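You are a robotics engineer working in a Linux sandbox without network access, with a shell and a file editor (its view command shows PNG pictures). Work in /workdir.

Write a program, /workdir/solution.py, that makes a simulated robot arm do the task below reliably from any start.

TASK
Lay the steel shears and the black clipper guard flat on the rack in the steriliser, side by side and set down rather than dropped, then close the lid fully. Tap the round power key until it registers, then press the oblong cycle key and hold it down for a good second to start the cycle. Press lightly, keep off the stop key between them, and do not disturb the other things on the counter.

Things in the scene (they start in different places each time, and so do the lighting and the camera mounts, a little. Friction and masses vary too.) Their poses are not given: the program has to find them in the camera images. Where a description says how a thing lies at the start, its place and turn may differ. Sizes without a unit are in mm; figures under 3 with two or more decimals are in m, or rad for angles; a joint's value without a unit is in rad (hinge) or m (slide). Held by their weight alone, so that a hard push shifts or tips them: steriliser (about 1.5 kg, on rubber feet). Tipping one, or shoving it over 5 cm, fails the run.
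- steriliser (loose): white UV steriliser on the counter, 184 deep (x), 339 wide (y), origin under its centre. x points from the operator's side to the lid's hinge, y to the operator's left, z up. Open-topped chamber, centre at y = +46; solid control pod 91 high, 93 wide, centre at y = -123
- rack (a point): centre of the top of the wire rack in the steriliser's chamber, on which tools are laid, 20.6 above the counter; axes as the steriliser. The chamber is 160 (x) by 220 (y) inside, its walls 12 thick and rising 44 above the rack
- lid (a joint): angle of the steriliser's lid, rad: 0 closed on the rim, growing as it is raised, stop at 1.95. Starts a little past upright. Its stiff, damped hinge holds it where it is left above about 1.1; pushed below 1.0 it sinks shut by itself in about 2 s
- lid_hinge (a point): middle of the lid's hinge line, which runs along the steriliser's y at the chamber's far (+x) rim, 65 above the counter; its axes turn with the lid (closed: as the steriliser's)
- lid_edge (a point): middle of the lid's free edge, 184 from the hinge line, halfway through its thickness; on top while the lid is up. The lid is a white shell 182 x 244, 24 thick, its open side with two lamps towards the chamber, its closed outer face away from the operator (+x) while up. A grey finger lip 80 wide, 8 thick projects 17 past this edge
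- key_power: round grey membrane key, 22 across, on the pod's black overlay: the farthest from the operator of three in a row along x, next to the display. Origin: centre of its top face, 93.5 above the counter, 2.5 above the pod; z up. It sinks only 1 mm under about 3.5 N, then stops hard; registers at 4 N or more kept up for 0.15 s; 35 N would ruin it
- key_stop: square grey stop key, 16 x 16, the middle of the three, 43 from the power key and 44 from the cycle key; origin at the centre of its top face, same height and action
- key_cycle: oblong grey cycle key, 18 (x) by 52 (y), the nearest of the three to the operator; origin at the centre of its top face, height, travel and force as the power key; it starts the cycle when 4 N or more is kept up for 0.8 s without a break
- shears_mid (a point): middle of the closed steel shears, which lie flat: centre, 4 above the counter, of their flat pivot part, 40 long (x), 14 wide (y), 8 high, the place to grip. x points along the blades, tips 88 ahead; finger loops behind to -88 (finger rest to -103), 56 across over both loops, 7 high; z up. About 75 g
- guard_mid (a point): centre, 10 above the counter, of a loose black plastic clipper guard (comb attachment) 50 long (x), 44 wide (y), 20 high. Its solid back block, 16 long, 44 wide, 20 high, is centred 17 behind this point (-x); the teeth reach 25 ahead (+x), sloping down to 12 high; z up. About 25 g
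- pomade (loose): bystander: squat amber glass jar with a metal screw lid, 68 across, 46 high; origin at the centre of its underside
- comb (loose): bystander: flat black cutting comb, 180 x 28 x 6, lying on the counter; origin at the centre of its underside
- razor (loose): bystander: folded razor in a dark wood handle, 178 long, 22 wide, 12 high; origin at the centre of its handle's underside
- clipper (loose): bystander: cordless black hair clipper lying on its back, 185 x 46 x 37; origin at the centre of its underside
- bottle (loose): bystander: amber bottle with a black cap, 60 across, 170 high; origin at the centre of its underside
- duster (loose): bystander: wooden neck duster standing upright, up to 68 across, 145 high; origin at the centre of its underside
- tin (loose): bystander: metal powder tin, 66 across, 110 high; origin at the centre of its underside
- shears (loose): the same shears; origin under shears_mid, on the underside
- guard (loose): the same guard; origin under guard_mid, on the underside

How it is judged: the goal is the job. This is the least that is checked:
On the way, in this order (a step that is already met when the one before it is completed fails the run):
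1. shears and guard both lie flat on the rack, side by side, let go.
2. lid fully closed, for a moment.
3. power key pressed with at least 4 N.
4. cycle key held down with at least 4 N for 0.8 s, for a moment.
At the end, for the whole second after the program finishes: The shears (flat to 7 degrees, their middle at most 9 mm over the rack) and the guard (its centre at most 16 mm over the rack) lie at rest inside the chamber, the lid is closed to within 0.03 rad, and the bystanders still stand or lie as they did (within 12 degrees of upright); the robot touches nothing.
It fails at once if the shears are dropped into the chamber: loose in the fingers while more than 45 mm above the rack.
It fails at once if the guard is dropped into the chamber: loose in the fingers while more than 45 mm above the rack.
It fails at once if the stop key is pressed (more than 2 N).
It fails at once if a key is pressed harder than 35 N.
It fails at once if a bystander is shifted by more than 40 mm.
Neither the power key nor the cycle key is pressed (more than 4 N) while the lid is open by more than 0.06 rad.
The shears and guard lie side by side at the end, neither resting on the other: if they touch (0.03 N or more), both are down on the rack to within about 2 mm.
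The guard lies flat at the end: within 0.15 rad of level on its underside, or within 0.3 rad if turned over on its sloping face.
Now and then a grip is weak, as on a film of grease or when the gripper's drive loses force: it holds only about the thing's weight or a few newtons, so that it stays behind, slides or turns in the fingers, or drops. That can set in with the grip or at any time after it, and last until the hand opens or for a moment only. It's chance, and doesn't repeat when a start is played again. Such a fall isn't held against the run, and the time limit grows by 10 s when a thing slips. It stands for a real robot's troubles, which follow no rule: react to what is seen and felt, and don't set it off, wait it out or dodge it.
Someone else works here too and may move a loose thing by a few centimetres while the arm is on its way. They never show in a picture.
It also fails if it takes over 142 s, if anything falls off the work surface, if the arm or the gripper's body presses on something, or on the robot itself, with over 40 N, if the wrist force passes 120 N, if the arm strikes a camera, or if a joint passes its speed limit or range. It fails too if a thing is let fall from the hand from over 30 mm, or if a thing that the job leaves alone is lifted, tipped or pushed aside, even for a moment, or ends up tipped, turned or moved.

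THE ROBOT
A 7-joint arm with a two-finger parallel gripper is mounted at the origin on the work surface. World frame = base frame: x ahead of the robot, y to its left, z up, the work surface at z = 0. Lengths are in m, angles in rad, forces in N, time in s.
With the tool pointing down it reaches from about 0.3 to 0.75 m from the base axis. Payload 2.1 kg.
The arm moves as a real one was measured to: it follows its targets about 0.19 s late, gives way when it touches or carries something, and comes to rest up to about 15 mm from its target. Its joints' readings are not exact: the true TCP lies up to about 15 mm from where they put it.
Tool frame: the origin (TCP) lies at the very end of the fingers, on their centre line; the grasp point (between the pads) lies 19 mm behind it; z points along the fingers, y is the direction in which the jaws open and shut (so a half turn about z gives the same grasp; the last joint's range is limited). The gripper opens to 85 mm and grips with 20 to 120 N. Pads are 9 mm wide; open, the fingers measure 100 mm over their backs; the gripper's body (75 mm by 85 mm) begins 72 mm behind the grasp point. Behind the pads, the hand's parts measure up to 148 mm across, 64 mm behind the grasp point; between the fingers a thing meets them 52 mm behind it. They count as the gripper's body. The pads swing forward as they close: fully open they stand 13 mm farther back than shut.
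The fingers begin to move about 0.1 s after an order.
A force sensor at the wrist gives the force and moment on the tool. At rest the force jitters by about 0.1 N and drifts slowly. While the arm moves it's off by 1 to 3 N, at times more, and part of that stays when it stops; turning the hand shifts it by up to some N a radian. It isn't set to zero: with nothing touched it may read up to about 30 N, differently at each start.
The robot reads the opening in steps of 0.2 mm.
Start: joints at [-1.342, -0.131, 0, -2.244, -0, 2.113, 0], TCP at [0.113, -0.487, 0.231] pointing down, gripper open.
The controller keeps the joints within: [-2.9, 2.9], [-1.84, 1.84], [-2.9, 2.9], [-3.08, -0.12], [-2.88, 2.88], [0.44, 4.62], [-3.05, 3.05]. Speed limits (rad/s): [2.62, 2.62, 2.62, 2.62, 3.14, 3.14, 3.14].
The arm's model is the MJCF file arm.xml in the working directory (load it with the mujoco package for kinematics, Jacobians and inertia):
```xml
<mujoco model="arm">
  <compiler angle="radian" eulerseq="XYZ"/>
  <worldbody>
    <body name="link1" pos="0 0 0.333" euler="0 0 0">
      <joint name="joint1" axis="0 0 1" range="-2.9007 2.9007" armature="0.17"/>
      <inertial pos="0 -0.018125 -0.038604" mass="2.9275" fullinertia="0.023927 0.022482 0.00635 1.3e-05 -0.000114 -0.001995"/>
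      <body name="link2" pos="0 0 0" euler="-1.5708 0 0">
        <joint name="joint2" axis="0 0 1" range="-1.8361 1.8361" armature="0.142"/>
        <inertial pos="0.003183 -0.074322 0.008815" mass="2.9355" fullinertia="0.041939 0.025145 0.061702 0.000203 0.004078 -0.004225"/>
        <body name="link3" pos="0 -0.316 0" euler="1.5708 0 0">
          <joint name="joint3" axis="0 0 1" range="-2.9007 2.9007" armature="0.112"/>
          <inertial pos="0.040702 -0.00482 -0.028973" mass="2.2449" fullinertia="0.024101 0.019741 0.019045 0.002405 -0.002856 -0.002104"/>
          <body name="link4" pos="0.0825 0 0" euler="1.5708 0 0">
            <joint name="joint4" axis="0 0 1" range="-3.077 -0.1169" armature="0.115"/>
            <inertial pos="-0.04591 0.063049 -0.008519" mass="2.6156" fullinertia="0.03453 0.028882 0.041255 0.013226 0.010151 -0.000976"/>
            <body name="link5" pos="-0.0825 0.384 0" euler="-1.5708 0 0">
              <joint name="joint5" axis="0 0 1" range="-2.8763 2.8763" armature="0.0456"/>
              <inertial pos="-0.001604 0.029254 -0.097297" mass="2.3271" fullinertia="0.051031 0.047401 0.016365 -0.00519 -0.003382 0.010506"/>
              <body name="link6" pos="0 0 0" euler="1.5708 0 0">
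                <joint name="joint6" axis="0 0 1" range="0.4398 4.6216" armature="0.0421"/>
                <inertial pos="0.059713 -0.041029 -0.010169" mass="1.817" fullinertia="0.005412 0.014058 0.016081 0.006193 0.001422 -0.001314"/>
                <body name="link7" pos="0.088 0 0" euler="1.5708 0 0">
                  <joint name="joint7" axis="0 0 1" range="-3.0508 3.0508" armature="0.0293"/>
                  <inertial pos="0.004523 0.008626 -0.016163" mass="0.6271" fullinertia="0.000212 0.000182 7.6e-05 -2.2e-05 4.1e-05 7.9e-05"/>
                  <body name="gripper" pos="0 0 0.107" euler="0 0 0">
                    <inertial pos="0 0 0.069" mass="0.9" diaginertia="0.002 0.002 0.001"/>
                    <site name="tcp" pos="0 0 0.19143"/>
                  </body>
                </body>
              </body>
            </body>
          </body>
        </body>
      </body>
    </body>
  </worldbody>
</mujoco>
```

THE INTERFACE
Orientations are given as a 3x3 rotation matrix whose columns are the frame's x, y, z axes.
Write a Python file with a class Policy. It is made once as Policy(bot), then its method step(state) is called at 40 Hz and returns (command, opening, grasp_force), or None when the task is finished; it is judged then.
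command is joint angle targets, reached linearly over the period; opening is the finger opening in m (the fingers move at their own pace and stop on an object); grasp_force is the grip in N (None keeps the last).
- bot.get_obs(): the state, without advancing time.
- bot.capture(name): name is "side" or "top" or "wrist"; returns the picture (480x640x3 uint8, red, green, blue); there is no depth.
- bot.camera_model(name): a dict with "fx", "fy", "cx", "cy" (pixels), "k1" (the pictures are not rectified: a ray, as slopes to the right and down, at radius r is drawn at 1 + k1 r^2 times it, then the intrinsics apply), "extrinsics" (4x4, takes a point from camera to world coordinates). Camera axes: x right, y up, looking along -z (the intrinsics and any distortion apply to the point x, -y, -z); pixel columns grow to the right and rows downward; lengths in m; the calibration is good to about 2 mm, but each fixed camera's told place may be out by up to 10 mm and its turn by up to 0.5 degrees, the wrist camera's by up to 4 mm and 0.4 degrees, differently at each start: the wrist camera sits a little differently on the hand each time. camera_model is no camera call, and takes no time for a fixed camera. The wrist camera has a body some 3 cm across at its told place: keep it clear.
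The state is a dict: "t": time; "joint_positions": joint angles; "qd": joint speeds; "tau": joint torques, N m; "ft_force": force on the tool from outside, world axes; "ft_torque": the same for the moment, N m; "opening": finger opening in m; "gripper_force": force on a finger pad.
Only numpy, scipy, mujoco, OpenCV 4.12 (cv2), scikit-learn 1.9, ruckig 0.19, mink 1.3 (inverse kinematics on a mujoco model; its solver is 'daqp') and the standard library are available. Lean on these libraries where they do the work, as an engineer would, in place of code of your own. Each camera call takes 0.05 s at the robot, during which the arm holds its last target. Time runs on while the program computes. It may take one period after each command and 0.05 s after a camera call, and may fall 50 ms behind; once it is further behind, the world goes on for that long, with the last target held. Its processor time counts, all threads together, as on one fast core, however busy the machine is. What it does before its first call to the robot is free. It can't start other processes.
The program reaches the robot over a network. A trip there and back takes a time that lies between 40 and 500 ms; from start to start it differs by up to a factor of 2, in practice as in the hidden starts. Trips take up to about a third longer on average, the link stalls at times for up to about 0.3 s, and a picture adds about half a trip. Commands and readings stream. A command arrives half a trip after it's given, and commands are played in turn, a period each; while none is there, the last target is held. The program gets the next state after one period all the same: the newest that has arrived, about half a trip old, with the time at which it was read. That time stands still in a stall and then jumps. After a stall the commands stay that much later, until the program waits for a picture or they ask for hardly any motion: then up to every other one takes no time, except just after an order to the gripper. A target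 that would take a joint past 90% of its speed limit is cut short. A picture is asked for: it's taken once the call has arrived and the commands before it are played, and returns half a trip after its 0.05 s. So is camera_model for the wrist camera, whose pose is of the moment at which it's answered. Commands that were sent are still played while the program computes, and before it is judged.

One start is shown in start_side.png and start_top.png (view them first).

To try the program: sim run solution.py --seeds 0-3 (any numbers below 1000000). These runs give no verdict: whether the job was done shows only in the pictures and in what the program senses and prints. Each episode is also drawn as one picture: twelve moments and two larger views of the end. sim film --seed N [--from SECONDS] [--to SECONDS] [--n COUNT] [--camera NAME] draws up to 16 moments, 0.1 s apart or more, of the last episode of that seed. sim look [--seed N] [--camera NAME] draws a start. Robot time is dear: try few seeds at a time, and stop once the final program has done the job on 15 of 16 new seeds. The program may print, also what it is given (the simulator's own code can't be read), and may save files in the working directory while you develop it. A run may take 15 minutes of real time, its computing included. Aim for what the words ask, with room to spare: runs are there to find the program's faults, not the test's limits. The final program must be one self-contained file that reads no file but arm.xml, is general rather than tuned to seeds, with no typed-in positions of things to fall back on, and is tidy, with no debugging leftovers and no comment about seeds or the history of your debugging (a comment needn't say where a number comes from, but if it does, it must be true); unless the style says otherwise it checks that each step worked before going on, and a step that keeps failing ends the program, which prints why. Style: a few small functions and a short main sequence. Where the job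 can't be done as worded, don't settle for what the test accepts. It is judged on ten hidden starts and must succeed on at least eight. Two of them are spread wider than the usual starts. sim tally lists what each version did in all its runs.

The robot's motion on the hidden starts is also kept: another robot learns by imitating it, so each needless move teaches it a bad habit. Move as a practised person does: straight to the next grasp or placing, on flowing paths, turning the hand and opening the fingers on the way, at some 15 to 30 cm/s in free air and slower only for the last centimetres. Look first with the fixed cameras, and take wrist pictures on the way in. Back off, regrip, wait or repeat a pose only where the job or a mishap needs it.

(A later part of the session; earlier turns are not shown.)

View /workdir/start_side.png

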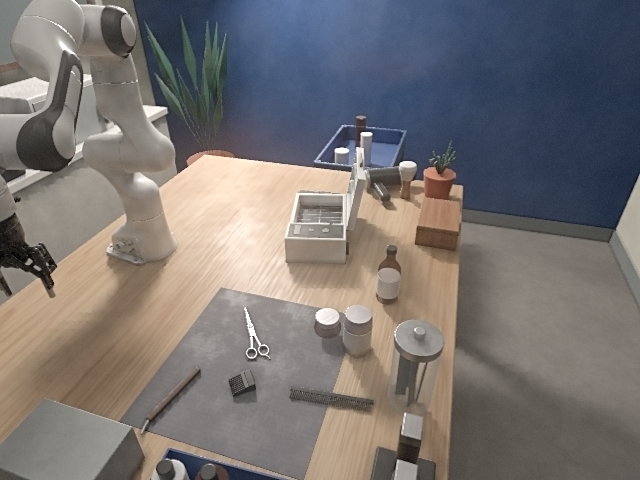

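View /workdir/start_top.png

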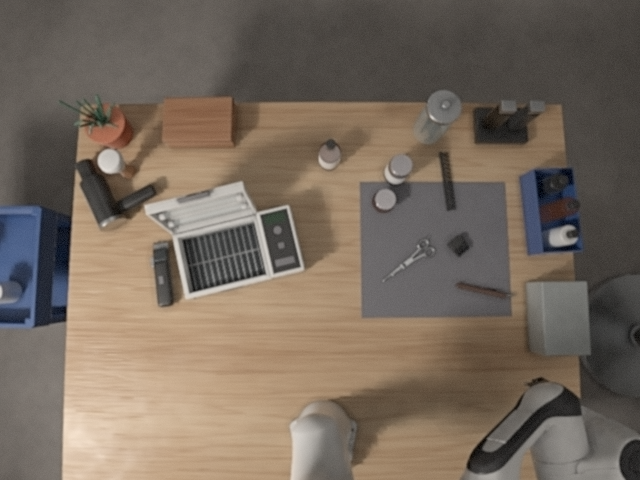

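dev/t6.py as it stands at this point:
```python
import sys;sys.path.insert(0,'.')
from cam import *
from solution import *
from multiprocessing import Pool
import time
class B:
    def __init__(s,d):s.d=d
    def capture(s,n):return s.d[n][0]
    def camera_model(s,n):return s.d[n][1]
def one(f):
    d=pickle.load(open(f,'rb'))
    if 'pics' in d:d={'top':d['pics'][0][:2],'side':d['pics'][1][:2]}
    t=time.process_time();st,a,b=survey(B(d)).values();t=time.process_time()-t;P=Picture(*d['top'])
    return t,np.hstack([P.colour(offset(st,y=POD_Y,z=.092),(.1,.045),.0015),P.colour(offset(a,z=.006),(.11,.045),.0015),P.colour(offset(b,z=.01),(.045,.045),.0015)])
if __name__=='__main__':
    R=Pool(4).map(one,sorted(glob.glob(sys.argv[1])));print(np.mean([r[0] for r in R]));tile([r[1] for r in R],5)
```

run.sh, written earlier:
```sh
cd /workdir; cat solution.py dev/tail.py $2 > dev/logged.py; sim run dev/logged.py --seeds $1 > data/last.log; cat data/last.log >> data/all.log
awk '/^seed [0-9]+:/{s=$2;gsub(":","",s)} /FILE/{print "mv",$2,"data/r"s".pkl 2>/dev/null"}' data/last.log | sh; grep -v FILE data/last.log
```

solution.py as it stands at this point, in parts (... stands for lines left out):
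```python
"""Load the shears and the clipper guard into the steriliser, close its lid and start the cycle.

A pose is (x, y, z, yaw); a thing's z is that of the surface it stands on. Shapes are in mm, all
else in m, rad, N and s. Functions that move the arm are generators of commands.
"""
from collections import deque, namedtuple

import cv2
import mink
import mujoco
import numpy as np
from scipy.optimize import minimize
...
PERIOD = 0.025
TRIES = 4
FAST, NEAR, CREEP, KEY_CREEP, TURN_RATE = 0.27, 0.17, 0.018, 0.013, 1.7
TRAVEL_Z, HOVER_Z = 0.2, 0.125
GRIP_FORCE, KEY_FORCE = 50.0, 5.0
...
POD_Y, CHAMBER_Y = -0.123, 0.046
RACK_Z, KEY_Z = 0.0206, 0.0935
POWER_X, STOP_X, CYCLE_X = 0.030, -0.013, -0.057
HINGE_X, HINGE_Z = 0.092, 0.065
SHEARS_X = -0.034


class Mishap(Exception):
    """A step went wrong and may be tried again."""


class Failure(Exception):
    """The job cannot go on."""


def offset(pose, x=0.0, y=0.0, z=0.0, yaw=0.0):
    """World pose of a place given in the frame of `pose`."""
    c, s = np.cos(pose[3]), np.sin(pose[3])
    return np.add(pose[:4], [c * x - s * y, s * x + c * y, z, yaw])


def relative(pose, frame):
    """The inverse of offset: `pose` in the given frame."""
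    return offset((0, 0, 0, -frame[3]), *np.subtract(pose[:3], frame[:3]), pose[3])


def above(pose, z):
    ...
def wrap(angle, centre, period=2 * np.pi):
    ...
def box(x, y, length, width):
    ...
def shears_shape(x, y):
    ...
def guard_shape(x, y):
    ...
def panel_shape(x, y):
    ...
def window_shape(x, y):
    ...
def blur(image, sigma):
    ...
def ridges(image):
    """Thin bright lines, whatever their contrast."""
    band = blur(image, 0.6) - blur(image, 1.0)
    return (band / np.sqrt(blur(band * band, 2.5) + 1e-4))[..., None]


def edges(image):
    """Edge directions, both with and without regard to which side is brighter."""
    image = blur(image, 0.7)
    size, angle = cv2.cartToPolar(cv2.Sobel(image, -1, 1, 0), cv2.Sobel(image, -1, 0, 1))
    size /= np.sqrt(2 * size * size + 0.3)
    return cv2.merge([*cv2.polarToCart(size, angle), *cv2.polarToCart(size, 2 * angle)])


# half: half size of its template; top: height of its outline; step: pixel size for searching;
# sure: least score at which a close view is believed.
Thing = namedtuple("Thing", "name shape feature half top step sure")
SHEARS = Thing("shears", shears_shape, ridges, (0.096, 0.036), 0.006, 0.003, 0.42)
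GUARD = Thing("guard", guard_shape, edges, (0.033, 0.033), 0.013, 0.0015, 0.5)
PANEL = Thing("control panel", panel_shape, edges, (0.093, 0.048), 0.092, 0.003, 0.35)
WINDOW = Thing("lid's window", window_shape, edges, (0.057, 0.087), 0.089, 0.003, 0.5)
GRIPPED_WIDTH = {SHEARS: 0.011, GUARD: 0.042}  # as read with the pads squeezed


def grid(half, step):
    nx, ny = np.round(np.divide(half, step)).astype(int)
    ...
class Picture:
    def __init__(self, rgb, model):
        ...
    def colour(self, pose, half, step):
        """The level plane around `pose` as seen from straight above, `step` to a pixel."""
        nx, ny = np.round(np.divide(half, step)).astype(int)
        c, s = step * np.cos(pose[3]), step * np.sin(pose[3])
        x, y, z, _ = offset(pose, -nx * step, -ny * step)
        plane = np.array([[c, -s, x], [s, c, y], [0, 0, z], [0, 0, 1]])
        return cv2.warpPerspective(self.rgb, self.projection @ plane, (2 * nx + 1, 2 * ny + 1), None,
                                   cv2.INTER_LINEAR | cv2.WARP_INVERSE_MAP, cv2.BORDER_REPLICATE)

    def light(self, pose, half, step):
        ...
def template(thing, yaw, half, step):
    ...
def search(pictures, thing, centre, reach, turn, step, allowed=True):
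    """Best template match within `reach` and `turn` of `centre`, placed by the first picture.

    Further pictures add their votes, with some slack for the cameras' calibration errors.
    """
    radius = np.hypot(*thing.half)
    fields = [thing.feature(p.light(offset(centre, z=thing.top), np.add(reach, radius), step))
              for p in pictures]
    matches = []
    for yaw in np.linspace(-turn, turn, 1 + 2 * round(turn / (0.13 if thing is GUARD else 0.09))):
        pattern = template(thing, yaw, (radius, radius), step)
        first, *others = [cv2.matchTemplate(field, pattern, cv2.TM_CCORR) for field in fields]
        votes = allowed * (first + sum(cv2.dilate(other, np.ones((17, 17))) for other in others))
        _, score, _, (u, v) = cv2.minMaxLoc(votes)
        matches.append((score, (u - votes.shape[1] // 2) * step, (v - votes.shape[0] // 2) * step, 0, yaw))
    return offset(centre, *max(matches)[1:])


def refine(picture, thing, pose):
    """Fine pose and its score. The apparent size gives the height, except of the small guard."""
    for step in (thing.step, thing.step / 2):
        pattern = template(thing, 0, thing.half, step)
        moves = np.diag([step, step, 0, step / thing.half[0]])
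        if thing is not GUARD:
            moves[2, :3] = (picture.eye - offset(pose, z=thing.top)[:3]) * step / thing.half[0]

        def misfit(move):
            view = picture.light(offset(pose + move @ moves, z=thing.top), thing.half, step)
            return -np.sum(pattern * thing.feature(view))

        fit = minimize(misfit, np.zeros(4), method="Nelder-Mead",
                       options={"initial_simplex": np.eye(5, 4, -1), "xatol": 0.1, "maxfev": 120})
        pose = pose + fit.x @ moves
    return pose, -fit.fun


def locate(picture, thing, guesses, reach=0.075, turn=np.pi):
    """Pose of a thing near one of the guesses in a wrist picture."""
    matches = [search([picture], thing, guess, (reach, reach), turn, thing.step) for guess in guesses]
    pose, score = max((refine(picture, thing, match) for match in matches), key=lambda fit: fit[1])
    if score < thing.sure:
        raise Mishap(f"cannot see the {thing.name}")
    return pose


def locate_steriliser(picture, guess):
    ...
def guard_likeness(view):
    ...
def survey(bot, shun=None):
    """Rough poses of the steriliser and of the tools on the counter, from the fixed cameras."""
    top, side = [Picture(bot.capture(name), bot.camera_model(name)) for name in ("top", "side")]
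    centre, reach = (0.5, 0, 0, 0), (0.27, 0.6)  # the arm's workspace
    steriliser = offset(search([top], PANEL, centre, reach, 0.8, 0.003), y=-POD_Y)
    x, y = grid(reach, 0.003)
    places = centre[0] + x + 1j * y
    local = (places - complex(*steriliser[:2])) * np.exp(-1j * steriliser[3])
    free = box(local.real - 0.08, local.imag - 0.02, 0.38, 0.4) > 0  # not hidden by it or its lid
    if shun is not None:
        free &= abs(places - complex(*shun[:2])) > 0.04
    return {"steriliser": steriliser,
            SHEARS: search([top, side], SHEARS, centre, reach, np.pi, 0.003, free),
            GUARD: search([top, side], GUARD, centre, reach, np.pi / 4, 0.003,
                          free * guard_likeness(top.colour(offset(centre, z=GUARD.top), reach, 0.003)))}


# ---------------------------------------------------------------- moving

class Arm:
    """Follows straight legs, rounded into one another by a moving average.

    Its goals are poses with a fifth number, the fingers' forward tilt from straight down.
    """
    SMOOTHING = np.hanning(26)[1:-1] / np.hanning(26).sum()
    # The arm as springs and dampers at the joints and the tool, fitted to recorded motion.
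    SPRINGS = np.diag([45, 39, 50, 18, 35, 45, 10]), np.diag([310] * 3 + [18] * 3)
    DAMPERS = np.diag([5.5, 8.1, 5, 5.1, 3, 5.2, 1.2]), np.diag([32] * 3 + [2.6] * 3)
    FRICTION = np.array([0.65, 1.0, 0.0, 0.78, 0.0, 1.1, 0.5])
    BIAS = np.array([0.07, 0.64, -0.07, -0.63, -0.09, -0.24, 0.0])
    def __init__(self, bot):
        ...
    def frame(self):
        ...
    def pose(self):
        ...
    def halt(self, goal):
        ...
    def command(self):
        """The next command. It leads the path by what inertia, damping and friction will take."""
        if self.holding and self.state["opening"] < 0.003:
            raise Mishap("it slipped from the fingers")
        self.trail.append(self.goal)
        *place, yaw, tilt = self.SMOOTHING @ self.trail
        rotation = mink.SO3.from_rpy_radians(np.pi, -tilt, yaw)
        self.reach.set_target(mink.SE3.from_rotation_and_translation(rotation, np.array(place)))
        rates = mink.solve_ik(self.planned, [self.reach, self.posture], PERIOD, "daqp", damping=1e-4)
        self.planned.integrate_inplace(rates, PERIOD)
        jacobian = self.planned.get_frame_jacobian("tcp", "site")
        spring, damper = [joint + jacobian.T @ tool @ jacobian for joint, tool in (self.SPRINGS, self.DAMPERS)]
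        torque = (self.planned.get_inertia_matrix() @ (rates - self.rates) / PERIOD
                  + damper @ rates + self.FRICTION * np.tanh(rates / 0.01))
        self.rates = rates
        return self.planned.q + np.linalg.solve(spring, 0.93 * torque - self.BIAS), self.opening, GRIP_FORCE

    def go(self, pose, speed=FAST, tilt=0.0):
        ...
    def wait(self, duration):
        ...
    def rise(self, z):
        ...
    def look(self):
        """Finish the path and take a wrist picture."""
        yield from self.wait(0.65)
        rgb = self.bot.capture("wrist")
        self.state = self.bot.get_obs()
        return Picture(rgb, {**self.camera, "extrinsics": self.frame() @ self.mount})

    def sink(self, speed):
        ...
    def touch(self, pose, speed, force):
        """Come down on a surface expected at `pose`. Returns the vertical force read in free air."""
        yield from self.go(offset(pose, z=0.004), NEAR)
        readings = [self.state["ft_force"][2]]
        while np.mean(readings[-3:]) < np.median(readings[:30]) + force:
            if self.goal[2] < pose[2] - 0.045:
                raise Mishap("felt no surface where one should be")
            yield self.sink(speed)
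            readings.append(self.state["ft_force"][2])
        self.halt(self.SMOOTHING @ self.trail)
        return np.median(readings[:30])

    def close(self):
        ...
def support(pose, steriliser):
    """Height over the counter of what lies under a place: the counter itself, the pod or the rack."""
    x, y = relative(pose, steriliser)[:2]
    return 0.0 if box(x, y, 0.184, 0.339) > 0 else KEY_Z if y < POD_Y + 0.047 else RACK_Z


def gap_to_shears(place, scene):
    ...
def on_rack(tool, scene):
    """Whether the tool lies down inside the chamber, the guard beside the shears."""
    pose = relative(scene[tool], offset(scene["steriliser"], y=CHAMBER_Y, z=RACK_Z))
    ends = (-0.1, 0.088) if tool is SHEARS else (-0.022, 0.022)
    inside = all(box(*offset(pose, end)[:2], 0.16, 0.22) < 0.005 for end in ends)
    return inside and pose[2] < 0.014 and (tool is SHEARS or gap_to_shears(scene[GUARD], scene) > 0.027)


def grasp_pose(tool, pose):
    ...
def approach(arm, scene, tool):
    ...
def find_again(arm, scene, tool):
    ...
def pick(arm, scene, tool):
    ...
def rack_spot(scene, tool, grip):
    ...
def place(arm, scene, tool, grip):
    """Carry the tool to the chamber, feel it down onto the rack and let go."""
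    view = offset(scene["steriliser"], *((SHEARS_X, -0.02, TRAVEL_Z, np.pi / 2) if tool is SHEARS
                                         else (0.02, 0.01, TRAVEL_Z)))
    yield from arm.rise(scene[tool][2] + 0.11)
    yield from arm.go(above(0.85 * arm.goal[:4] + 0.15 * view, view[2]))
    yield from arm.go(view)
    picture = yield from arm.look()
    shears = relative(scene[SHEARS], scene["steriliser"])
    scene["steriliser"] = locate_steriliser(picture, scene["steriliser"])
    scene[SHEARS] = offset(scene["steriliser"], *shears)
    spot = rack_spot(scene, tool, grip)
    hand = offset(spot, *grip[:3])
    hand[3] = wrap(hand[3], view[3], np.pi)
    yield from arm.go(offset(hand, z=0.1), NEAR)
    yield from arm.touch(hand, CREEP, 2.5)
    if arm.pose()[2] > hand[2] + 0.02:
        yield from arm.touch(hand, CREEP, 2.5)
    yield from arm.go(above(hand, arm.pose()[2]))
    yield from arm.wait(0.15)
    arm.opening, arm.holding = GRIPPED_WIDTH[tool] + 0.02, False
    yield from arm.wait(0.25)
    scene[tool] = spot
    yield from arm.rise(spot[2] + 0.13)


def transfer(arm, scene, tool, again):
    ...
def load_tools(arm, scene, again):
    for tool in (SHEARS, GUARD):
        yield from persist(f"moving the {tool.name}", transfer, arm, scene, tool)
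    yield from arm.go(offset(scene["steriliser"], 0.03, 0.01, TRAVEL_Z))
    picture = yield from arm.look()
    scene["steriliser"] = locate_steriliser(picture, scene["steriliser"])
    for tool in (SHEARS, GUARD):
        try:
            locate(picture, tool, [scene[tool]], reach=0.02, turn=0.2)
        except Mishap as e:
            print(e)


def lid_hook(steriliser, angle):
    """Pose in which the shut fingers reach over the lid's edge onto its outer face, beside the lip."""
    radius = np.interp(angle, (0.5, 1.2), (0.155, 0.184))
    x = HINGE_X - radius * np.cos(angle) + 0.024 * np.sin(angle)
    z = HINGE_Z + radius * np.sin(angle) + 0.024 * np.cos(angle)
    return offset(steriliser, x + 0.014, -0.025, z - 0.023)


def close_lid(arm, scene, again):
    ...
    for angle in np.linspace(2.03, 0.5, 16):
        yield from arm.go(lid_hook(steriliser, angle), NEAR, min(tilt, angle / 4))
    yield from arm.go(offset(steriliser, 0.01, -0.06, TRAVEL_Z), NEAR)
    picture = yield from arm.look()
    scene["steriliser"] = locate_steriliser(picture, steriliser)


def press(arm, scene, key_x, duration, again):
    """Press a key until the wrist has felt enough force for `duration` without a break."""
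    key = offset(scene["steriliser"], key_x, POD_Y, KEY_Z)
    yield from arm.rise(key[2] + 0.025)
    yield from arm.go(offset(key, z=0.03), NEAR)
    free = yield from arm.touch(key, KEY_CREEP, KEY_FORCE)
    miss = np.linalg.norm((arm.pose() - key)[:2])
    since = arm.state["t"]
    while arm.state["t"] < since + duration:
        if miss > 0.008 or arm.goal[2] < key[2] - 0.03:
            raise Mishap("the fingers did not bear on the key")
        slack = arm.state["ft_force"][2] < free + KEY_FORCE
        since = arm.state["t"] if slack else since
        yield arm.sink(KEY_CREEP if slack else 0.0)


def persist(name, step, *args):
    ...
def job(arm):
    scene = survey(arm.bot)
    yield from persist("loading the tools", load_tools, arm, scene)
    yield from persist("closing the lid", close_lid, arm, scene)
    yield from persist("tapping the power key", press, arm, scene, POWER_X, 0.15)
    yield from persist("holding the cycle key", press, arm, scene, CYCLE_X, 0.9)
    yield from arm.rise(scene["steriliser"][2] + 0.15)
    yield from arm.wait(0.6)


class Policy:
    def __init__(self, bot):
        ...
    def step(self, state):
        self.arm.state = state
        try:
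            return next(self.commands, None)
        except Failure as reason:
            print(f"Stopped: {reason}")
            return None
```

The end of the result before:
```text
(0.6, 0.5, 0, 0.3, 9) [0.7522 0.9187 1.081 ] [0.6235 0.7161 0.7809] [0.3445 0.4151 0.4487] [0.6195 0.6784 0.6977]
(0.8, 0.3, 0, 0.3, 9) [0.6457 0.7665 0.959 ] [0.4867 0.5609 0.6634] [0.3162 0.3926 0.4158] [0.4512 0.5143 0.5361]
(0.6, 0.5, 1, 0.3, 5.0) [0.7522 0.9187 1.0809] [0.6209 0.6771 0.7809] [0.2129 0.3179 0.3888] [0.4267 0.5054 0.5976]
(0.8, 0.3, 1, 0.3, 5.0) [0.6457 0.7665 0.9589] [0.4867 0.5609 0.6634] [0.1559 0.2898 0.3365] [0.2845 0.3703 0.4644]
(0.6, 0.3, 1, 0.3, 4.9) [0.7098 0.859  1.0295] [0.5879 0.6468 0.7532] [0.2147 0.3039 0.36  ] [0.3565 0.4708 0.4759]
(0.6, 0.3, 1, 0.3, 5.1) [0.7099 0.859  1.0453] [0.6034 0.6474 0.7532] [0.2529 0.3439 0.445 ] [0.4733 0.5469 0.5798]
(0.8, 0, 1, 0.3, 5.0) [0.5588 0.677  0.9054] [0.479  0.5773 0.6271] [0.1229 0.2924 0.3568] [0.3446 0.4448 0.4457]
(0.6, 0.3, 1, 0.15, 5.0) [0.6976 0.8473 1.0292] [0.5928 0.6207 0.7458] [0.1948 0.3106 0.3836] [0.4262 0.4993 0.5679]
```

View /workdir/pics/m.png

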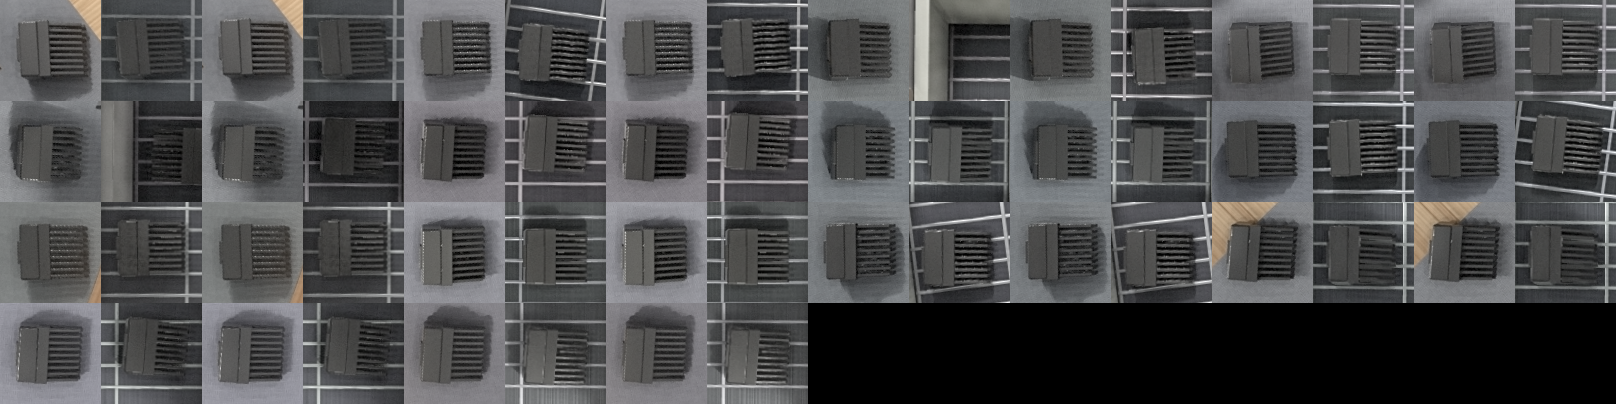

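```bash
cd /workdir; cat > solution.py <<'E'
"""Load the shears and the clipper guard into the steriliser, close its lid and start the cycle.

A pose is (x, y, z, yaw); a thing's z is that of the surface it stands on. Shapes are in mm, all
else in m, rad, N and s. Functions that move the arm are generators of commands.
"""
from collections import deque, namedtuple
from types import SimpleNamespace

import cv2
import mink
import mujoco
import numpy as np
from scipy.optimize import minimize

cv2.setNumThreads(1)

PERIOD = 0.025
TRIES = 4
FAST, NEAR, CREEP, KEY_CREEP, TURN_RATE = 0.27, 0.17, 0.018, 0.013, 1.7
TRAVEL_Z, HOVER_Z = 0.2, 0.13
GRIP_FORCE, TOUCH_FORCE, KEY_FORCE = 35.0, 2.5, 5.0

# Places in the steriliser's frame.
POD_Y, CHAMBER_Y = -0.123, 0.046
RACK_Z, KEY_Z = 0.0206, 0.0935
POWER_X, STOP_X, CYCLE_X = 0.030, -0.013, -0.057
HINGE_X, HINGE_Z = 0.092, 0.065
FRONT_ROW_X, BACK_ROW_X = -0.037, 0.018


class Mishap(Exception):
    """A step went wrong and may be tried again."""


class Failure(Exception):
    """The job cannot go on."""


def offset(pose, x=0.0, y=0.0, z=0.0, yaw=0.0):
    """World pose of a place given in the frame of `pose`."""
    c, s = np.cos(pose[3]), np.sin(pose[3])
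    return np.add(pose[:4], [c * x - s * y, s * x + c * y, z, yaw])


def relative(pose, frame):
    """The inverse of offset: `pose` in the given frame."""
    return offset((0, 0, 0, -frame[3]), *np.subtract(pose[:3], frame[:3]), pose[3])


def above(pose, z):
    return np.array([pose[0], pose[1], z, pose[3]])


def half_turned(yaw, towards):
    """`yaw` plus as many half turns as bring it nearest to `towards`."""
    return yaw + np.pi * round((towards - yaw) / np.pi)


# ---------------------------------------------------------------- what things look like

def box(x, y, length, width):
    """Signed distance from a rectangle. Shapes are such distances, negative on the brighter side."""
    return np.maximum(abs(x) - length / 2, abs(y) - width / 2)


def shears_shape(x, y):
    pivot = np.maximum(box(x, y, 40, 14), 5.3 - np.hypot(x - 12, y))
    loops = abs(np.hypot(0.8 * (x + 72), abs(y) - 14.6) - 11.5) - 2.1
    shanks = box(x + 39, abs(y) + 0.185 * x, 42, 6.5)
    return np.min([pivot, loops, shanks, box(x - 38, y, 40, 10), box(x - 70, y, 36, 6)], axis=0)


def guard_shape(x, y):
    return -box(x, y, 50, 44)


def panel_shape(x, y):
    return np.min([-box(x, y, 168, 77), box(x - 1000 * CYCLE_X, y, 18, 52),
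                   box(x - 1000 * STOP_X, y, 16, 16), np.hypot(x - 1000 * POWER_X, y) - 11], axis=0)


def window_shape(x, y):
    return -box(x, y, 90, 146)


def blur(image, sigma):
    return cv2.GaussianBlur(image, (0, 0), sigma)


def slopes(image, half_power):
    """Saturating strength and direction of the image's gradient."""
    size, angle = cv2.cartToPolar(cv2.Sobel(image, -1, 1, 0), cv2.Sobel(image, -1, 0, 1))
    return size / np.sqrt(size * size + half_power), angle


def ridges(image):
    """Thin bright lines, whatever their contrast."""
    band = blur(image, 0.6) - blur(image, 1.0)
    return (band / np.sqrt(blur(band * band, 2.5) + 1e-4))[..., None]


def edges(image):
    """Edge directions, both with and without regard to which side is brighter."""
    size, angle = slopes(blur(image, 0.7), 0.15)
    return 0.7 * np.dstack([*cv2.polarToCart(size, angle), *cv2.polarToCart(size, 2 * angle)])


def edges_and_texture(image):
    """Edges, the direction of fine dark stripes, and how far a spot is from plain dark."""
    size, angle = slopes(image - blur(image, 1.2), 0.3)
    dark = np.clip(3 * (5 - blur(image, 1.0)), 0, 1)
    return np.dstack([edges(image), *cv2.polarToCart(size * dark, 2 * angle), np.maximum(size, 1 - dark)])


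# half: half size of the template; top: height of the outline; step: pixel size for searching;
# sure: least score at which a close view is believed.
Thing = namedtuple("Thing", "name shape feature half top step sure")
COARSE = 0.003
SHEARS = Thing("shears", shears_shape, ridges, (0.096, 0.036), 0.006, COARSE, 0.36)
GUARD = Thing("guard", guard_shape, edges_and_texture, (0.03, 0.03), 0.013, COARSE / 2, 0.4)
PANEL = Thing("control panel", panel_shape, edges, (0.093, 0.048), 0.092, COARSE, 0.35)
WINDOW = Thing("closed lid", window_shape, edges, (0.057, 0.087), 0.089, COARSE, 0.5)
TOOLS = (SHEARS, GUARD)
GRIPPED_WIDTH = {SHEARS: 0.012, GUARD: 0.043}  # as read with the pads squeezed


def grid(half, step):
    nx, ny = np.round(np.divide(half, step)).astype(int)
    return np.meshgrid(np.arange(-nx, nx + 1) * step, np.arange(-ny, ny + 1) * step)


def template(thing, yaw, half, step):
    """Weights for the thing's features when it is turned by `yaw`."""
    u, v = np.float32(grid(half, step)) * 1000
    c, s = float(np.cos(yaw)), float(np.sin(yaw))
    x, y = c * u + s * v, c * v - s * u
    drawn = 0.002 * np.clip(-thing.shape(x, y) / (1000 * step), -0.7, 0.7)  # too faint to saturate
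    textured = thing.feature is edges_and_texture
    outline = edges(drawn) if textured else thing.feature(drawn)
    outline /= np.linalg.norm(outline, axis=2).sum()
    if not textured:
        return outline
    teeth, back = np.clip(0.5 - np.array([box(x - 12, y, 24, 42), box(x + 11, y, 22, 36)]) / 1.5, 0, 1)
    stripes = 0.3 * back / back.sum() - teeth / teeth.sum()
    return np.dstack([outline, stripes * (c * c - s * s), stripes * 2 * c * s, -0.8 * back / back.sum()])


# ---------------------------------------------------------------- finding them

class Picture:
    def __init__(self, rgb, model):
        lens = np.array([[model["fx"], 0, model["cx"]], [0, model["fy"], model["cy"]], [0, 0, 1]])
        self.rgb = cv2.undistort(rgb, lens, np.array([model["k1"], 0, 0, 0]))
        self.eye = model["extrinsics"][:3, 3]
        self.projection = lens @ np.diag([1, -1, -1]) @ np.linalg.inv(model["extrinsics"])[:3]

    def colour(self, pose, half, step):
        """The level plane around `pose` as seen from straight above, `step` to a pixel."""
        nx, ny = np.round(np.divide(half, step)).astype(int)
        c, s = step * np.cos(pose[3]), step * np.sin(pose[3])
        x, y, z, _ = offset(pose, -nx * step, -ny * step)
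        plane = np.array([[c, -s, x], [s, c, y], [0, 0, z], [0, 0, 1]])
        return cv2.warpPerspective(self.rgb, self.projection @ plane, (2 * nx + 1, 2 * ny + 1), None,
                                   cv2.INTER_LINEAR | cv2.WARP_INVERSE_MAP, cv2.BORDER_REPLICATE)

    def features(self, thing, pose, half, step):
        grey = cv2.cvtColor(self.colour(offset(pose, z=thing.top), half, step), cv2.COLOR_RGB2GRAY)
        return thing.feature(np.log(grey + np.float32(10)))


def search(pictures, thing, centre, reach, turn, weights=True):
    """Best template match within `reach` and `turn` of `centre`, placed by the first picture.

    Further pictures add their votes, with some slack for the cameras' calibration errors.
    """
    radius = np.hypot(*thing.half)
    size = np.round(np.full(2, radius) / thing.step) * thing.step
    fields = [picture.features(thing, centre, size + reach, thing.step) for picture in pictures]
    matches = []
    for yaw in np.linspace(-turn, turn, 1 + 2 * round(turn / (0.09 if radius > 0.05 else 0.15))):
        pattern = template(thing, yaw, size, thing.step)
        first, *others = [cv2.matchTemplate(field, pattern, cv2.TM_CCORR) for field in fields]
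        votes = weights * (first + sum(cv2.dilate(other, np.ones((17, 17))) for other in others))
        _, score, _, pixel = cv2.minMaxLoc(votes)
        matches.append((score, *(pixel - np.array(votes.shape[::-1]) // 2) * thing.step, 0, yaw))
    return offset(centre, *max(matches)[1:])


def refine(picture, thing, pose):
    """Fine pose and its score. The apparent size gives the height, except of the small guard."""
    for step in (thing.step, thing.step / 2):
        pattern = template(thing, 0, thing.half, step)
        moves = np.diag([step, step, 0, step / thing.half[0]])
        if thing is not GUARD:
            moves[2, :3] = (picture.eye - offset(pose, z=thing.top)[:3]) * step / thing.half[0]
        fit = minimize(lambda move: -np.sum(pattern * picture.features(thing, pose + move @ moves, thing.half, step)),
                       np.zeros(4), method="Nelder-Mead",
                       options={"initial_simplex": np.eye(5, 4, -1), "xatol": 0.1, "maxfev": 120})
        pose = pose + fit.x @ moves
    return pose, -fit.fun


def locate(picture, thing, guesses, reach, turn):
    """Pose of a thing near one of the guesses in a wrist picture."""
    fits = [refine(picture, thing, search([picture], thing, guess, reach, turn)) for guess in guesses]
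    pose, score = max(fits, key=lambda fit: fit[1])
    if score < thing.sure:
        raise Mishap(f"cannot see the {thing.name}")
    return pose


def locate_steriliser(picture, scene):
    """Update the steriliser's pose, and with it those of the tools inside it."""
    inside = {tool: relative(scene.tools[tool], scene.steriliser) for tool in TOOLS if on_rack(tool, scene)}
    panel = locate(picture, PANEL, [offset(scene.steriliser, y=POD_Y)], 0.075, 0.3)
    scene.steriliser = offset(panel, y=-POD_Y)
    scene.tools.update({tool: offset(scene.steriliser, *pose) for tool, pose in inside.items()})


def guard_likeness(view):
    """Weights that favour colourless patches darker than everything around them."""
    _, saturation, value = cv2.split(cv2.cvtColor(blur(view, 1.5), cv2.COLOR_RGB2HSV))
    ring = np.uint8(abs(np.hypot(*grid((0.048, 0.048), COARSE)) - 0.045) < 0.002)
    return (saturation < 65) * np.clip(cv2.erode(value, ring) / (value + np.float32(1)), 0.8, 1.4)


def survey(bot, shun=None):
    """Rough poses of the steriliser and of the tools on the counter, from the fixed cameras."""
    pictures = [Picture(bot.capture(name), bot.camera_model(name)) for name in ("top", "side")]
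    centre, reach = (0.5, 0, 0, 0), (0.27, 0.6)  # the arm's workspace
    steriliser = offset(search(pictures[:1], PANEL, centre, reach, 0.8), y=-POD_Y)
    x, y = grid(reach, COARSE)
    places = centre[0] + x + 1j * y
    local = (places - complex(*steriliser[:2])) * np.exp(-1j * steriliser[3])
    free = box(local.real - 0.08, local.imag - 0.02, 0.38, 0.4) > 0  # not covered by it or its lid
    if shun is not None:
        free &= abs(places - complex(*shun[:2])) > 0.02
    dark_spots = free * guard_likeness(pictures[0].colour(offset(centre, z=GUARD.top), reach, COARSE))
    distant_guard = GUARD._replace(feature=edges, step=COARSE)
    tools = {SHEARS: search(pictures, SHEARS, centre, reach, np.pi, free),
             GUARD: search(pictures, distant_guard, centre, reach, np.pi / 4, dark_spots)}
    return SimpleNamespace(steriliser=steriliser, tools=tools, counter=0.0)


def support(pose, scene):
    """Height over the counter of what lies under a place: the counter itself, the pod or the rack."""
    x, y = relative(pose, scene.steriliser)[:2]
    return 0.0 if box(x, y, 0.184, 0.339) > 0 else KEY_Z if y < POD_Y + 0.047 else RACK_Z


def gap_to_shears(pose, scene):
    return shears_shape(*1000 * relative(pose, scene.tools[SHEARS])[:2]) / 1000


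def on_rack(tool, scene):
    """Whether the tool lies down inside the chamber, the guard beside the shears."""
    pose = relative(scene.tools[tool], offset(scene.steriliser, y=CHAMBER_Y, z=RACK_Z))
    ends = (-0.1, 0.088) if tool is SHEARS else (-0.022, 0.022)
    inside = all(box(*offset(pose, end)[:2], 0.16, 0.22) < 0.008 for end in ends)
    return inside and (pose[2] < 0.008 if tool is SHEARS else gap_to_shears(scene.tools[GUARD], scene) > 0.027)


# ---------------------------------------------------------------- moving

class Arm:
    """Follows straight legs, rounded into one another by a moving average.

    Its goal is a pose with a fifth number, the fingers' forward tilt from straight down.
    """
    SMOOTHING = np.hanning(26)[1:-1] / np.hanning(26).sum()
    # The arm as springs and dampers at the joints and at the tool, after a fit to recorded motion.
    SPRINGS = np.diag([45, 39, 50, 18, 35, 45, 10]), np.diag([310] * 3 + [18] * 3)
    DAMPERS = np.diag([5.5, 8.1, 5, 5.1, 3, 5.2, 1.2]), np.diag([32] * 3 + [2.6] * 3)
    FRICTION = np.array([0.65, 1.0, 0.0, 0.78, 0.0, 1.1, 0.5])
    BIAS = np.array([0.07, 0.64, -0.07, -0.63, -0.09, -0.24, 0.0])

    def __init__(self, bot):
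        model = mujoco.MjModel.from_xml_path("arm.xml")
        self.bot, self.state = bot, bot.get_obs()
        self.sensed = mink.Configuration(model)
        self.planned = mink.Configuration(model, self.state["joint_positions"])
        self.reach = mink.FrameTask("tcp", "site", 1.0, 0.5)
        self.posture = mink.PostureTask(model, [0, 0, 0.05, 0, 0, 0, 0])
        self.posture.set_target_from_configuration(self.planned)
        self.camera = bot.camera_model("wrist")
        self.mount = np.linalg.inv(self.frame()) @ self.camera["extrinsics"]
        self.home = self.pose()
        self.halt(np.append(self.home, 0))
        self.opening, self.holding = 0.085, False

    def frame(self):
        self.sensed.update(self.state["joint_positions"])
        return self.sensed.get_transform_frame_to_world("tcp", "site").as_matrix()

    def pose(self):
        frame = self.frame()
        return np.append(frame[:3, 3], np.arctan2(frame[1, 0], frame[0, 0]))

    def halt(self, goal):
        self.goal, self.rates = goal, np.zeros(7)
        self.trail = deque([goal] * len(self.SMOOTHING), len(self.SMOOTHING))

    def command(self):
        """The next command. It leads the path by most of what inertia, damping and friction take."""
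        if self.holding and self.state["opening"] < 0.003:
            self.holding = False
            raise Mishap("it slipped from the fingers")
        self.trail.append(self.goal)
        *position, yaw, tilt = self.SMOOTHING @ self.trail
        rotation = mink.SO3.from_rpy_radians(np.pi, -tilt, yaw)
        self.reach.set_target(mink.SE3.from_rotation_and_translation(rotation, np.array(position)))
        rates = mink.solve_ik(self.planned, [self.reach, self.posture], PERIOD, "daqp", damping=1e-4)
        self.planned.integrate_inplace(rates, PERIOD)
        jacobian = self.planned.get_frame_jacobian("tcp", "site")
        spring, damper = [joint + jacobian.T @ tool @ jacobian for joint, tool in (self.SPRINGS, self.DAMPERS)]
        torque = (self.planned.get_inertia_matrix() @ (rates - self.rates) / PERIOD
                  + damper @ rates + self.FRICTION * np.tanh(rates / 0.01))
        self.rates = rates
        return self.planned.q + np.linalg.solve(spring, 0.93 * torque - self.BIAS), self.opening, GRIP_FORCE

    def go(self, pose, speed=FAST, tilt=0.0):
        leg = np.append(pose, tilt) - self.goal
        duration = max(np.linalg.norm(leg[:3]) / speed, abs(leg[3:]).max() / TURN_RATE)
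        for goal in np.linspace(self.goal, self.goal + leg, int(duration / PERIOD) + 2)[1:]:
            self.goal = goal
            yield self.command()

    def rise(self, z):
        if self.goal[2] < z:
            yield from self.go(above(self.goal, z))

    def sink(self, speed):
        self.goal = self.goal - [0, 0, speed * PERIOD, 0, 0]
        return self.command()

    def wait(self, duration):
        for _ in range(round(duration / PERIOD)):
            yield self.command()

    def look(self):
        """Finish the path and take a wrist picture."""
        yield from self.wait(0.65)
        rgb = self.bot.capture("wrist")
        self.state = self.bot.get_obs()
        return Picture(rgb, {**self.camera, "extrinsics": self.frame() @ self.mount})

    def touch(self, pose, speed=CREEP, force=TOUCH_FORCE):
        """Come down on a surface expected at `pose`. Returns the vertical force read in free air."""
        yield from self.go(offset(pose, z=0.004), NEAR)
        readings = [self.state["ft_force"][2]]
        while np.mean(readings[-3:]) < np.median(readings[:30]) + force:
            if self.goal[2] < pose[2] - 0.045:
                raise Mishap("felt no surface where one should be")
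            yield self.sink(speed)
            readings.append(self.state["ft_force"][2])
        self.halt(self.SMOOTHING @ self.trail)
        return np.median(readings[:30])

    def grip(self, width):
        """Shut the fingers and make sure that they bear on something of the right width."""
        self.opening, deadline = 0.0, self.state["t"] + 2.0
        while self.state["gripper_force"] < GRIP_FORCE / 2:
            if self.state["t"] > deadline:
                raise Mishap("the fingers got no firm hold")
            yield self.command()
        yield from self.wait(0.1)
        if abs(self.state["opening"] - width) > 0.005:
            raise Mishap(f"the fingers closed to {1000 * self.state['opening']:.0f} mm")
        self.holding = True

    def release(self, width):
        """Stop pressing down, open the fingers and draw them straight up."""
        yield from self.go(above(self.goal, self.pose()[2]))
        yield from self.wait(0.15)
        self.opening, self.holding = width + 0.02, False
        yield from self.wait(0.25)
        yield from self.rise(self.goal[2] + 0.13)


# ---------------------------------------------------------------- the steps

def chamber_view(scene):
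    return offset(scene.steriliser, 0.01, 0.01, TRAVEL_Z)


def approach(arm, scene, tool, reach):
    """Fly in over the tool's last known place and find it in a wrist picture."""
    guess = above(scene.tools[tool], scene.counter)
    if box(*relative(guess, scene.steriliser)[:2], 0.184, 0.339) < reach - 0.08:
        hover, levels = chamber_view(scene), (0.0, RACK_Z, 0.05, KEY_Z)
    else:
        yaw = half_turned(guess[3], -0.1) if tool is SHEARS else 0.0
        hover, levels = offset([*guess[:3], yaw], 0.012, z=HOVER_Z), (0.0,)
    yield from arm.rise(scene.counter + HOVER_Z)
    yield from arm.go(hover)
    picture = yield from arm.look()
    pose = locate(picture, tool, [offset(guess, z=level) for level in levels], reach, np.pi)
    if tool is GUARD:  # slide it along the line of sight onto whatever it lies on
        ray = np.append(picture.eye - pose[:3], 0) / (picture.eye[2] - pose[2])
        for level in (KEY_Z, RACK_Z, 0.0):
            pose = pose + ray * (scene.counter + level - pose[2])
            if support(pose, scene) == level:
                break
    scene.tools[tool] = pose


def pick(arm, scene, tool):
    """Grip the shears' pivot or the guard's back block. Returns the hand's pose in the tool's frame."""
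    pose = scene.tools[tool]
    level = support(pose, scene)
    grasp = offset(pose, x=-0.014 if tool is GUARD else 0.0)
    grasp[3] = half_turned(grasp[3], np.clip(arm.goal[3], -0.4, 0.2))  # camera on the robot's side
    if level:
        pose[2] = scene.counter + level
    yield from arm.go(offset(grasp, z=0.075), NEAR)
    if tool is SHEARS and level != KEY_Z:  # too thin to go by sight alone, but keys must not be pressed
        yield from arm.touch(above(grasp, pose[2] + 0.002))
        pose[2] = arm.pose()[2] + 0.002  # the half open fingers are that much shorter
        scene.counter = pose[2] - level
    yield from arm.go(above(grasp, pose[2] + (0.0005 if tool is SHEARS else 0.003)), NEAR)
    yield from arm.wait(0.4)
    yield from arm.grip(GRIPPED_WIDTH[tool])
    return relative(arm.pose(), pose) * [1, 0, 1, 1]  # the jaws centre it sideways


def carry(arm, target):
    """Lift straight up, then sweep over to `target` at its height."""
    yield from arm.rise(min(arm.goal[2] + 0.11, target[2]))
    yield from arm.go(above(0.85 * arm.goal[:4] + 0.15 * target, target[2]))
    yield from arm.go(target)


def rack_spot(scene, tool, grip):
    """Where the tool belongs: the shears lengthwise in front, the guard well clear of them."""
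    rack = offset(scene.steriliser, y=CHAMBER_Y, z=RACK_Z)
    ends_swapped = half_turned(0.0, grip[3])
    if tool is SHEARS:
        return offset(offset(rack, FRONT_ROW_X, yaw=np.pi / 2 + ends_swapped), 0.0075)
    # The hand is turned a little to keep the bulge of its wrist away from the raised lid.
    spots = [offset(rack, x, y, yaw=ends_swapped - 0.35) for x in (BACK_ROW_X, FRONT_ROW_X) for y in (-0.04, 0.04)]
    return max(spots, key=lambda spot: gap_to_shears(spot, scene))


def place(arm, scene, tool, grip):
    """Carry the tool to the chamber, feel it down onto the rack and let go."""
    view = offset(scene.steriliser, FRONT_ROW_X, -0.025, TRAVEL_Z, np.pi / 2) if tool is SHEARS else chamber_view(scene)
    yield from carry(arm, view)
    locate_steriliser((yield from arm.look()), scene)
    spot = rack_spot(scene, tool, grip)
    hand = offset(spot, *grip[:3])
    hand[3] = half_turned(hand[3], view[3])
    yield from arm.go(offset(hand, z=0.1), NEAR)
    yield from arm.touch(hand)
    if arm.pose()[2] > hand[2] + 0.008:  # it has turned in the fingers: let the rack level it
        yield from arm.go(offset(hand, z=-0.008), NEAR)
        yield from arm.wait(1.0)
    if arm.pose()[2] > hand[2] + 0.015:
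        raise Mishap("it would not go down onto the rack")
    yield from arm.release(GRIPPED_WIDTH[tool])
    scene.tools[tool] = spot


def put_back(arm, tool, hand):
    yield from carry(arm, offset(hand, z=TRAVEL_Z))
    yield from arm.touch(hand)
    yield from arm.wait(0.6)
    yield from arm.release(GRIPPED_WIDTH[tool])


def transfer(arm, scene, tool, again):
    """Bring one tool onto the rack from wherever it is."""
    arm.opening = GRIPPED_WIDTH[tool] + 0.027
    try:
        yield from approach(arm, scene, tool, 0.135 if again else 0.075)
    except Mishap:
        yield from carry(arm, arm.home)  # out of the fixed cameras' view
        scene.tools[tool] = survey(arm.bot, shun=scene.tools[tool]).tools[tool]
        yield from approach(arm, scene, tool, 0.075)
    if on_rack(tool, scene):
        return
    grip = yield from pick(arm, scene, tool)
    source = arm.goal[:4]
    try:
        yield from place(arm, scene, tool, grip)
    except Mishap:
        if arm.holding:
            yield from put_back(arm, tool, source)
        else:
            scene.tools[tool] = arm.pose()
        raise


def load_tools(arm, scene, again):
    for tool in TOOLS:
        yield from persist(f"moving the {tool.name}", transfer, arm, scene, tool, again=again)
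    yield from arm.go(chamber_view(scene))
    picture = yield from arm.look()
    locate_steriliser(picture, scene)
    for tool in TOOLS:
        scene.tools[tool] = locate(picture, tool, [scene.tools[tool]], 0.021, 0.3)
        if not on_rack(tool, scene):
            raise Mishap(f"the {tool.name} did not end up flat on the rack")


def lid_hook(steriliser, angle):
    """Pose in which the shut fingers reach over the lid's edge onto its outer face, beside the lip."""
    radius = np.interp(angle, (0.5, 1.2), (0.155, 0.184))
    x = HINGE_X - radius * np.cos(angle) + 0.024 * np.sin(angle)
    z = HINGE_Z + radius * np.sin(angle) + 0.024 * np.cos(angle)
    return offset(steriliser, x + 0.014, -0.025, z - 0.023)


def close_lid(arm, scene, again):
    """Reach over the lid, draw it most of the way down and see that it has sunk shut."""
    steriliser, widest, tilt = scene.steriliser, 2.03, 0.35  # the tilt lengthens the arm's reach
    arm.opening = 0.0
    yield from arm.go(offset(steriliser, 0.05, -0.01, 0.3), tilt=tilt / 3)
    yield from arm.go(above(lid_hook(steriliser, widest), steriliser[2] + 0.29), tilt=tilt)
    for angle in np.linspace(widest, 0.25 if again else 0.5, 16):
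        yield from arm.go(lid_hook(steriliser, angle), NEAR, min(tilt, angle / 4))
    yield from arm.go(offset(steriliser, 0.01, -0.06, TRAVEL_Z), NEAR)
    yield from persist("checking the lid", check_lid, arm, scene, tries=2, give_up=Mishap)


def check_lid(arm, scene, again):
    picture = yield from arm.look()
    locate_steriliser(picture, scene)
    shut = offset(scene.steriliser, y=CHAMBER_Y)
    if locate(picture, WINDOW, [shut], 0.015, 0.0)[2] > shut[2] + 0.005:
        raise Mishap("the lid is ajar")


def press(arm, scene, key_x, duration, again):
    """Press a key until the wrist has felt enough force for `duration` without a break."""
    yield from arm.rise(scene.steriliser[2] + KEY_Z + 0.025)
    if again:
        yield from arm.go(offset(scene.steriliser, 0.01, POD_Y, TRAVEL_Z))
        locate_steriliser((yield from arm.look()), scene)
    key = offset(scene.steriliser, key_x, POD_Y, KEY_Z)
    yield from arm.go(offset(key, z=0.03), NEAR)
    free = yield from arm.touch(key, KEY_CREEP, KEY_FORCE)
    miss = np.linalg.norm((arm.pose() - key)[:2])
    since = arm.state["t"]
    while arm.state["t"] < since + duration:
        if miss > 0.008 or arm.goal[2] < key[2] - 0.035:
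            raise Mishap("the fingers did not bear on the key")
        slack = arm.state["ft_force"][2] < free + KEY_FORCE
        since = arm.state["t"] if slack else since
        yield arm.sink(KEY_CREEP if slack else 0.0)


def persist(name, step, *args, again=False):
    """Run a step until it works, telling it whether it follows a mishap."""
    for attempt in range(1, TRIES + 1):
        try:
            return (yield from step(*args, again=again or attempt > 1))
        except Mishap as reason:
            if attempt == TRIES:
                raise Failure(f"{name} failed {TRIES} times: {reason}") from reason
            print(f"{name}: {reason}; trying again")


def job(arm):
    scene = survey(arm.bot)
    yield from persist("loading the tools", load_tools, arm, scene)
    yield from persist("closing the lid", close_lid, arm, scene)
    yield from persist("tapping the power key", press, arm, scene, POWER_X, 0.15)
    yield from persist("holding the cycle key", press, arm, scene, CYCLE_X, 0.9)
    yield from arm.rise(scene.steriliser[2] + 0.15)
    yield from arm.wait(0.6)


class Policy:
    def __init__(self, bot):
        self.arm = Arm(bot)
        self.commands = job(self.arm)

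    def step(self, state):
        self.arm.state = state
        try:
            return next(self.commands, None)
        except Failure as reason:
            print(f"Stopped: {reason}")
            return None
E
cat > dev/e1.py <<'E'
exec(open('dev/ed.py').read())
rep('for step in (thing.step, thing.step / 2)','for step in (thing.step, COARSE / 2)')
cut('''    yield from persist("checking the lid"''','def press(','''    try:
        check_lid((yield from arm.look()), scene)
    except Mishap:  # it may still have been sinking
        check_lid((yield from arm.look()), scene)


def check_lid(picture, scene):
    locate_steriliser(picture, scene)
    shut = offset(scene.steriliser, y=CHAMBER_Y)
    if locate(picture, WINDOW, [shut], 0.015, 0.0)[2] > shut[2] + 0.005:
        raise Mishap("the lid is ajar")


''')
open('solution.py','w').write(s)
E
python dev/e1.py; python dev/t6.py 'data/[sr][0-9]*.pkl'; sh dev/run.sh 11-11
```

View /workdir/pics/m.png

```text
seed 11: ran (43.13 s, 1.47 s of it while the program computed)
  peaks (forces smoothed over 0.04 s; joint_speed as a share of its limit): {'wrist_N': 11.79, 'joint_speed': 0.29}
  printed:
    5.2 see shears [ 0.5686 -0.2975  0.0036 -2.8488] 0.85
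    6.9 touch err [0.3 0.5 2.1 3. ]
    11.4 see control [ 0.5179 -0.038   0.0073 -0.1038] 0.86
    13.6 touch err [-0.5 -0.8 -0.1  0.6]
    18.1 see guard [ 0.4622 -0.4812  0.0097  3.4766] 0.90
    24.5 see control [ 0.5241 -0.0411  0.008  -0.1093] 0.89
    26.6 touch err [-0.5 -0.  -1.4 -1. ]
    29.1 see control [ 0.5241 -0.0413  0.0079 -0.1091] 0.89
    29.1 see shears [0.5031 0.1189 0.0243 4.601 ] 0.85
    29.1 see guard [ 0.559   0.0871  0.0285 -3.5605] 0.77
    34.4 see control [ 0.5231 -0.0417  0.0077 -0.1057] 0.86
    34.4 see closed  [ 0.5401  0.124   0.0122 -0.1022] 0.87
    37.0 touch err [ 0.1 -3.3 -0.7  8.1]
    39.7 touch err [ 0.4 -3.9 -2.  11.3]
seed 11 drawn, picture: /workdir/pics/film_69_11.png
1 run
multiprocessing.pool.RemoteTraceback: 
"""
Traceback (most recent call last):
  File "/workdir/dev/t6.py", line 13, in one
    t=time.process_time();st,a,b=survey(B(d)).values();t=time.process_time()-t;P=Picture(*d['top'])
                                 ^^^^^^^^^^^^^^^^^^^
AttributeError: 'types.SimpleNamespace' object has no attribute 'values'
"""

The above exception was the direct cause of the following exception:

Traceback (most recent call last):
  File "/workdir/dev/t6.py", line 16, in <module>
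    R=Pool(4).map(one,sorted(glob.glob(sys.argv[1])));print(np.mean([r[0] for r in R]));tile([r[1] for r in R],5)
AttributeError: 'types.SimpleNamespace' object has no attribute 'values'
```

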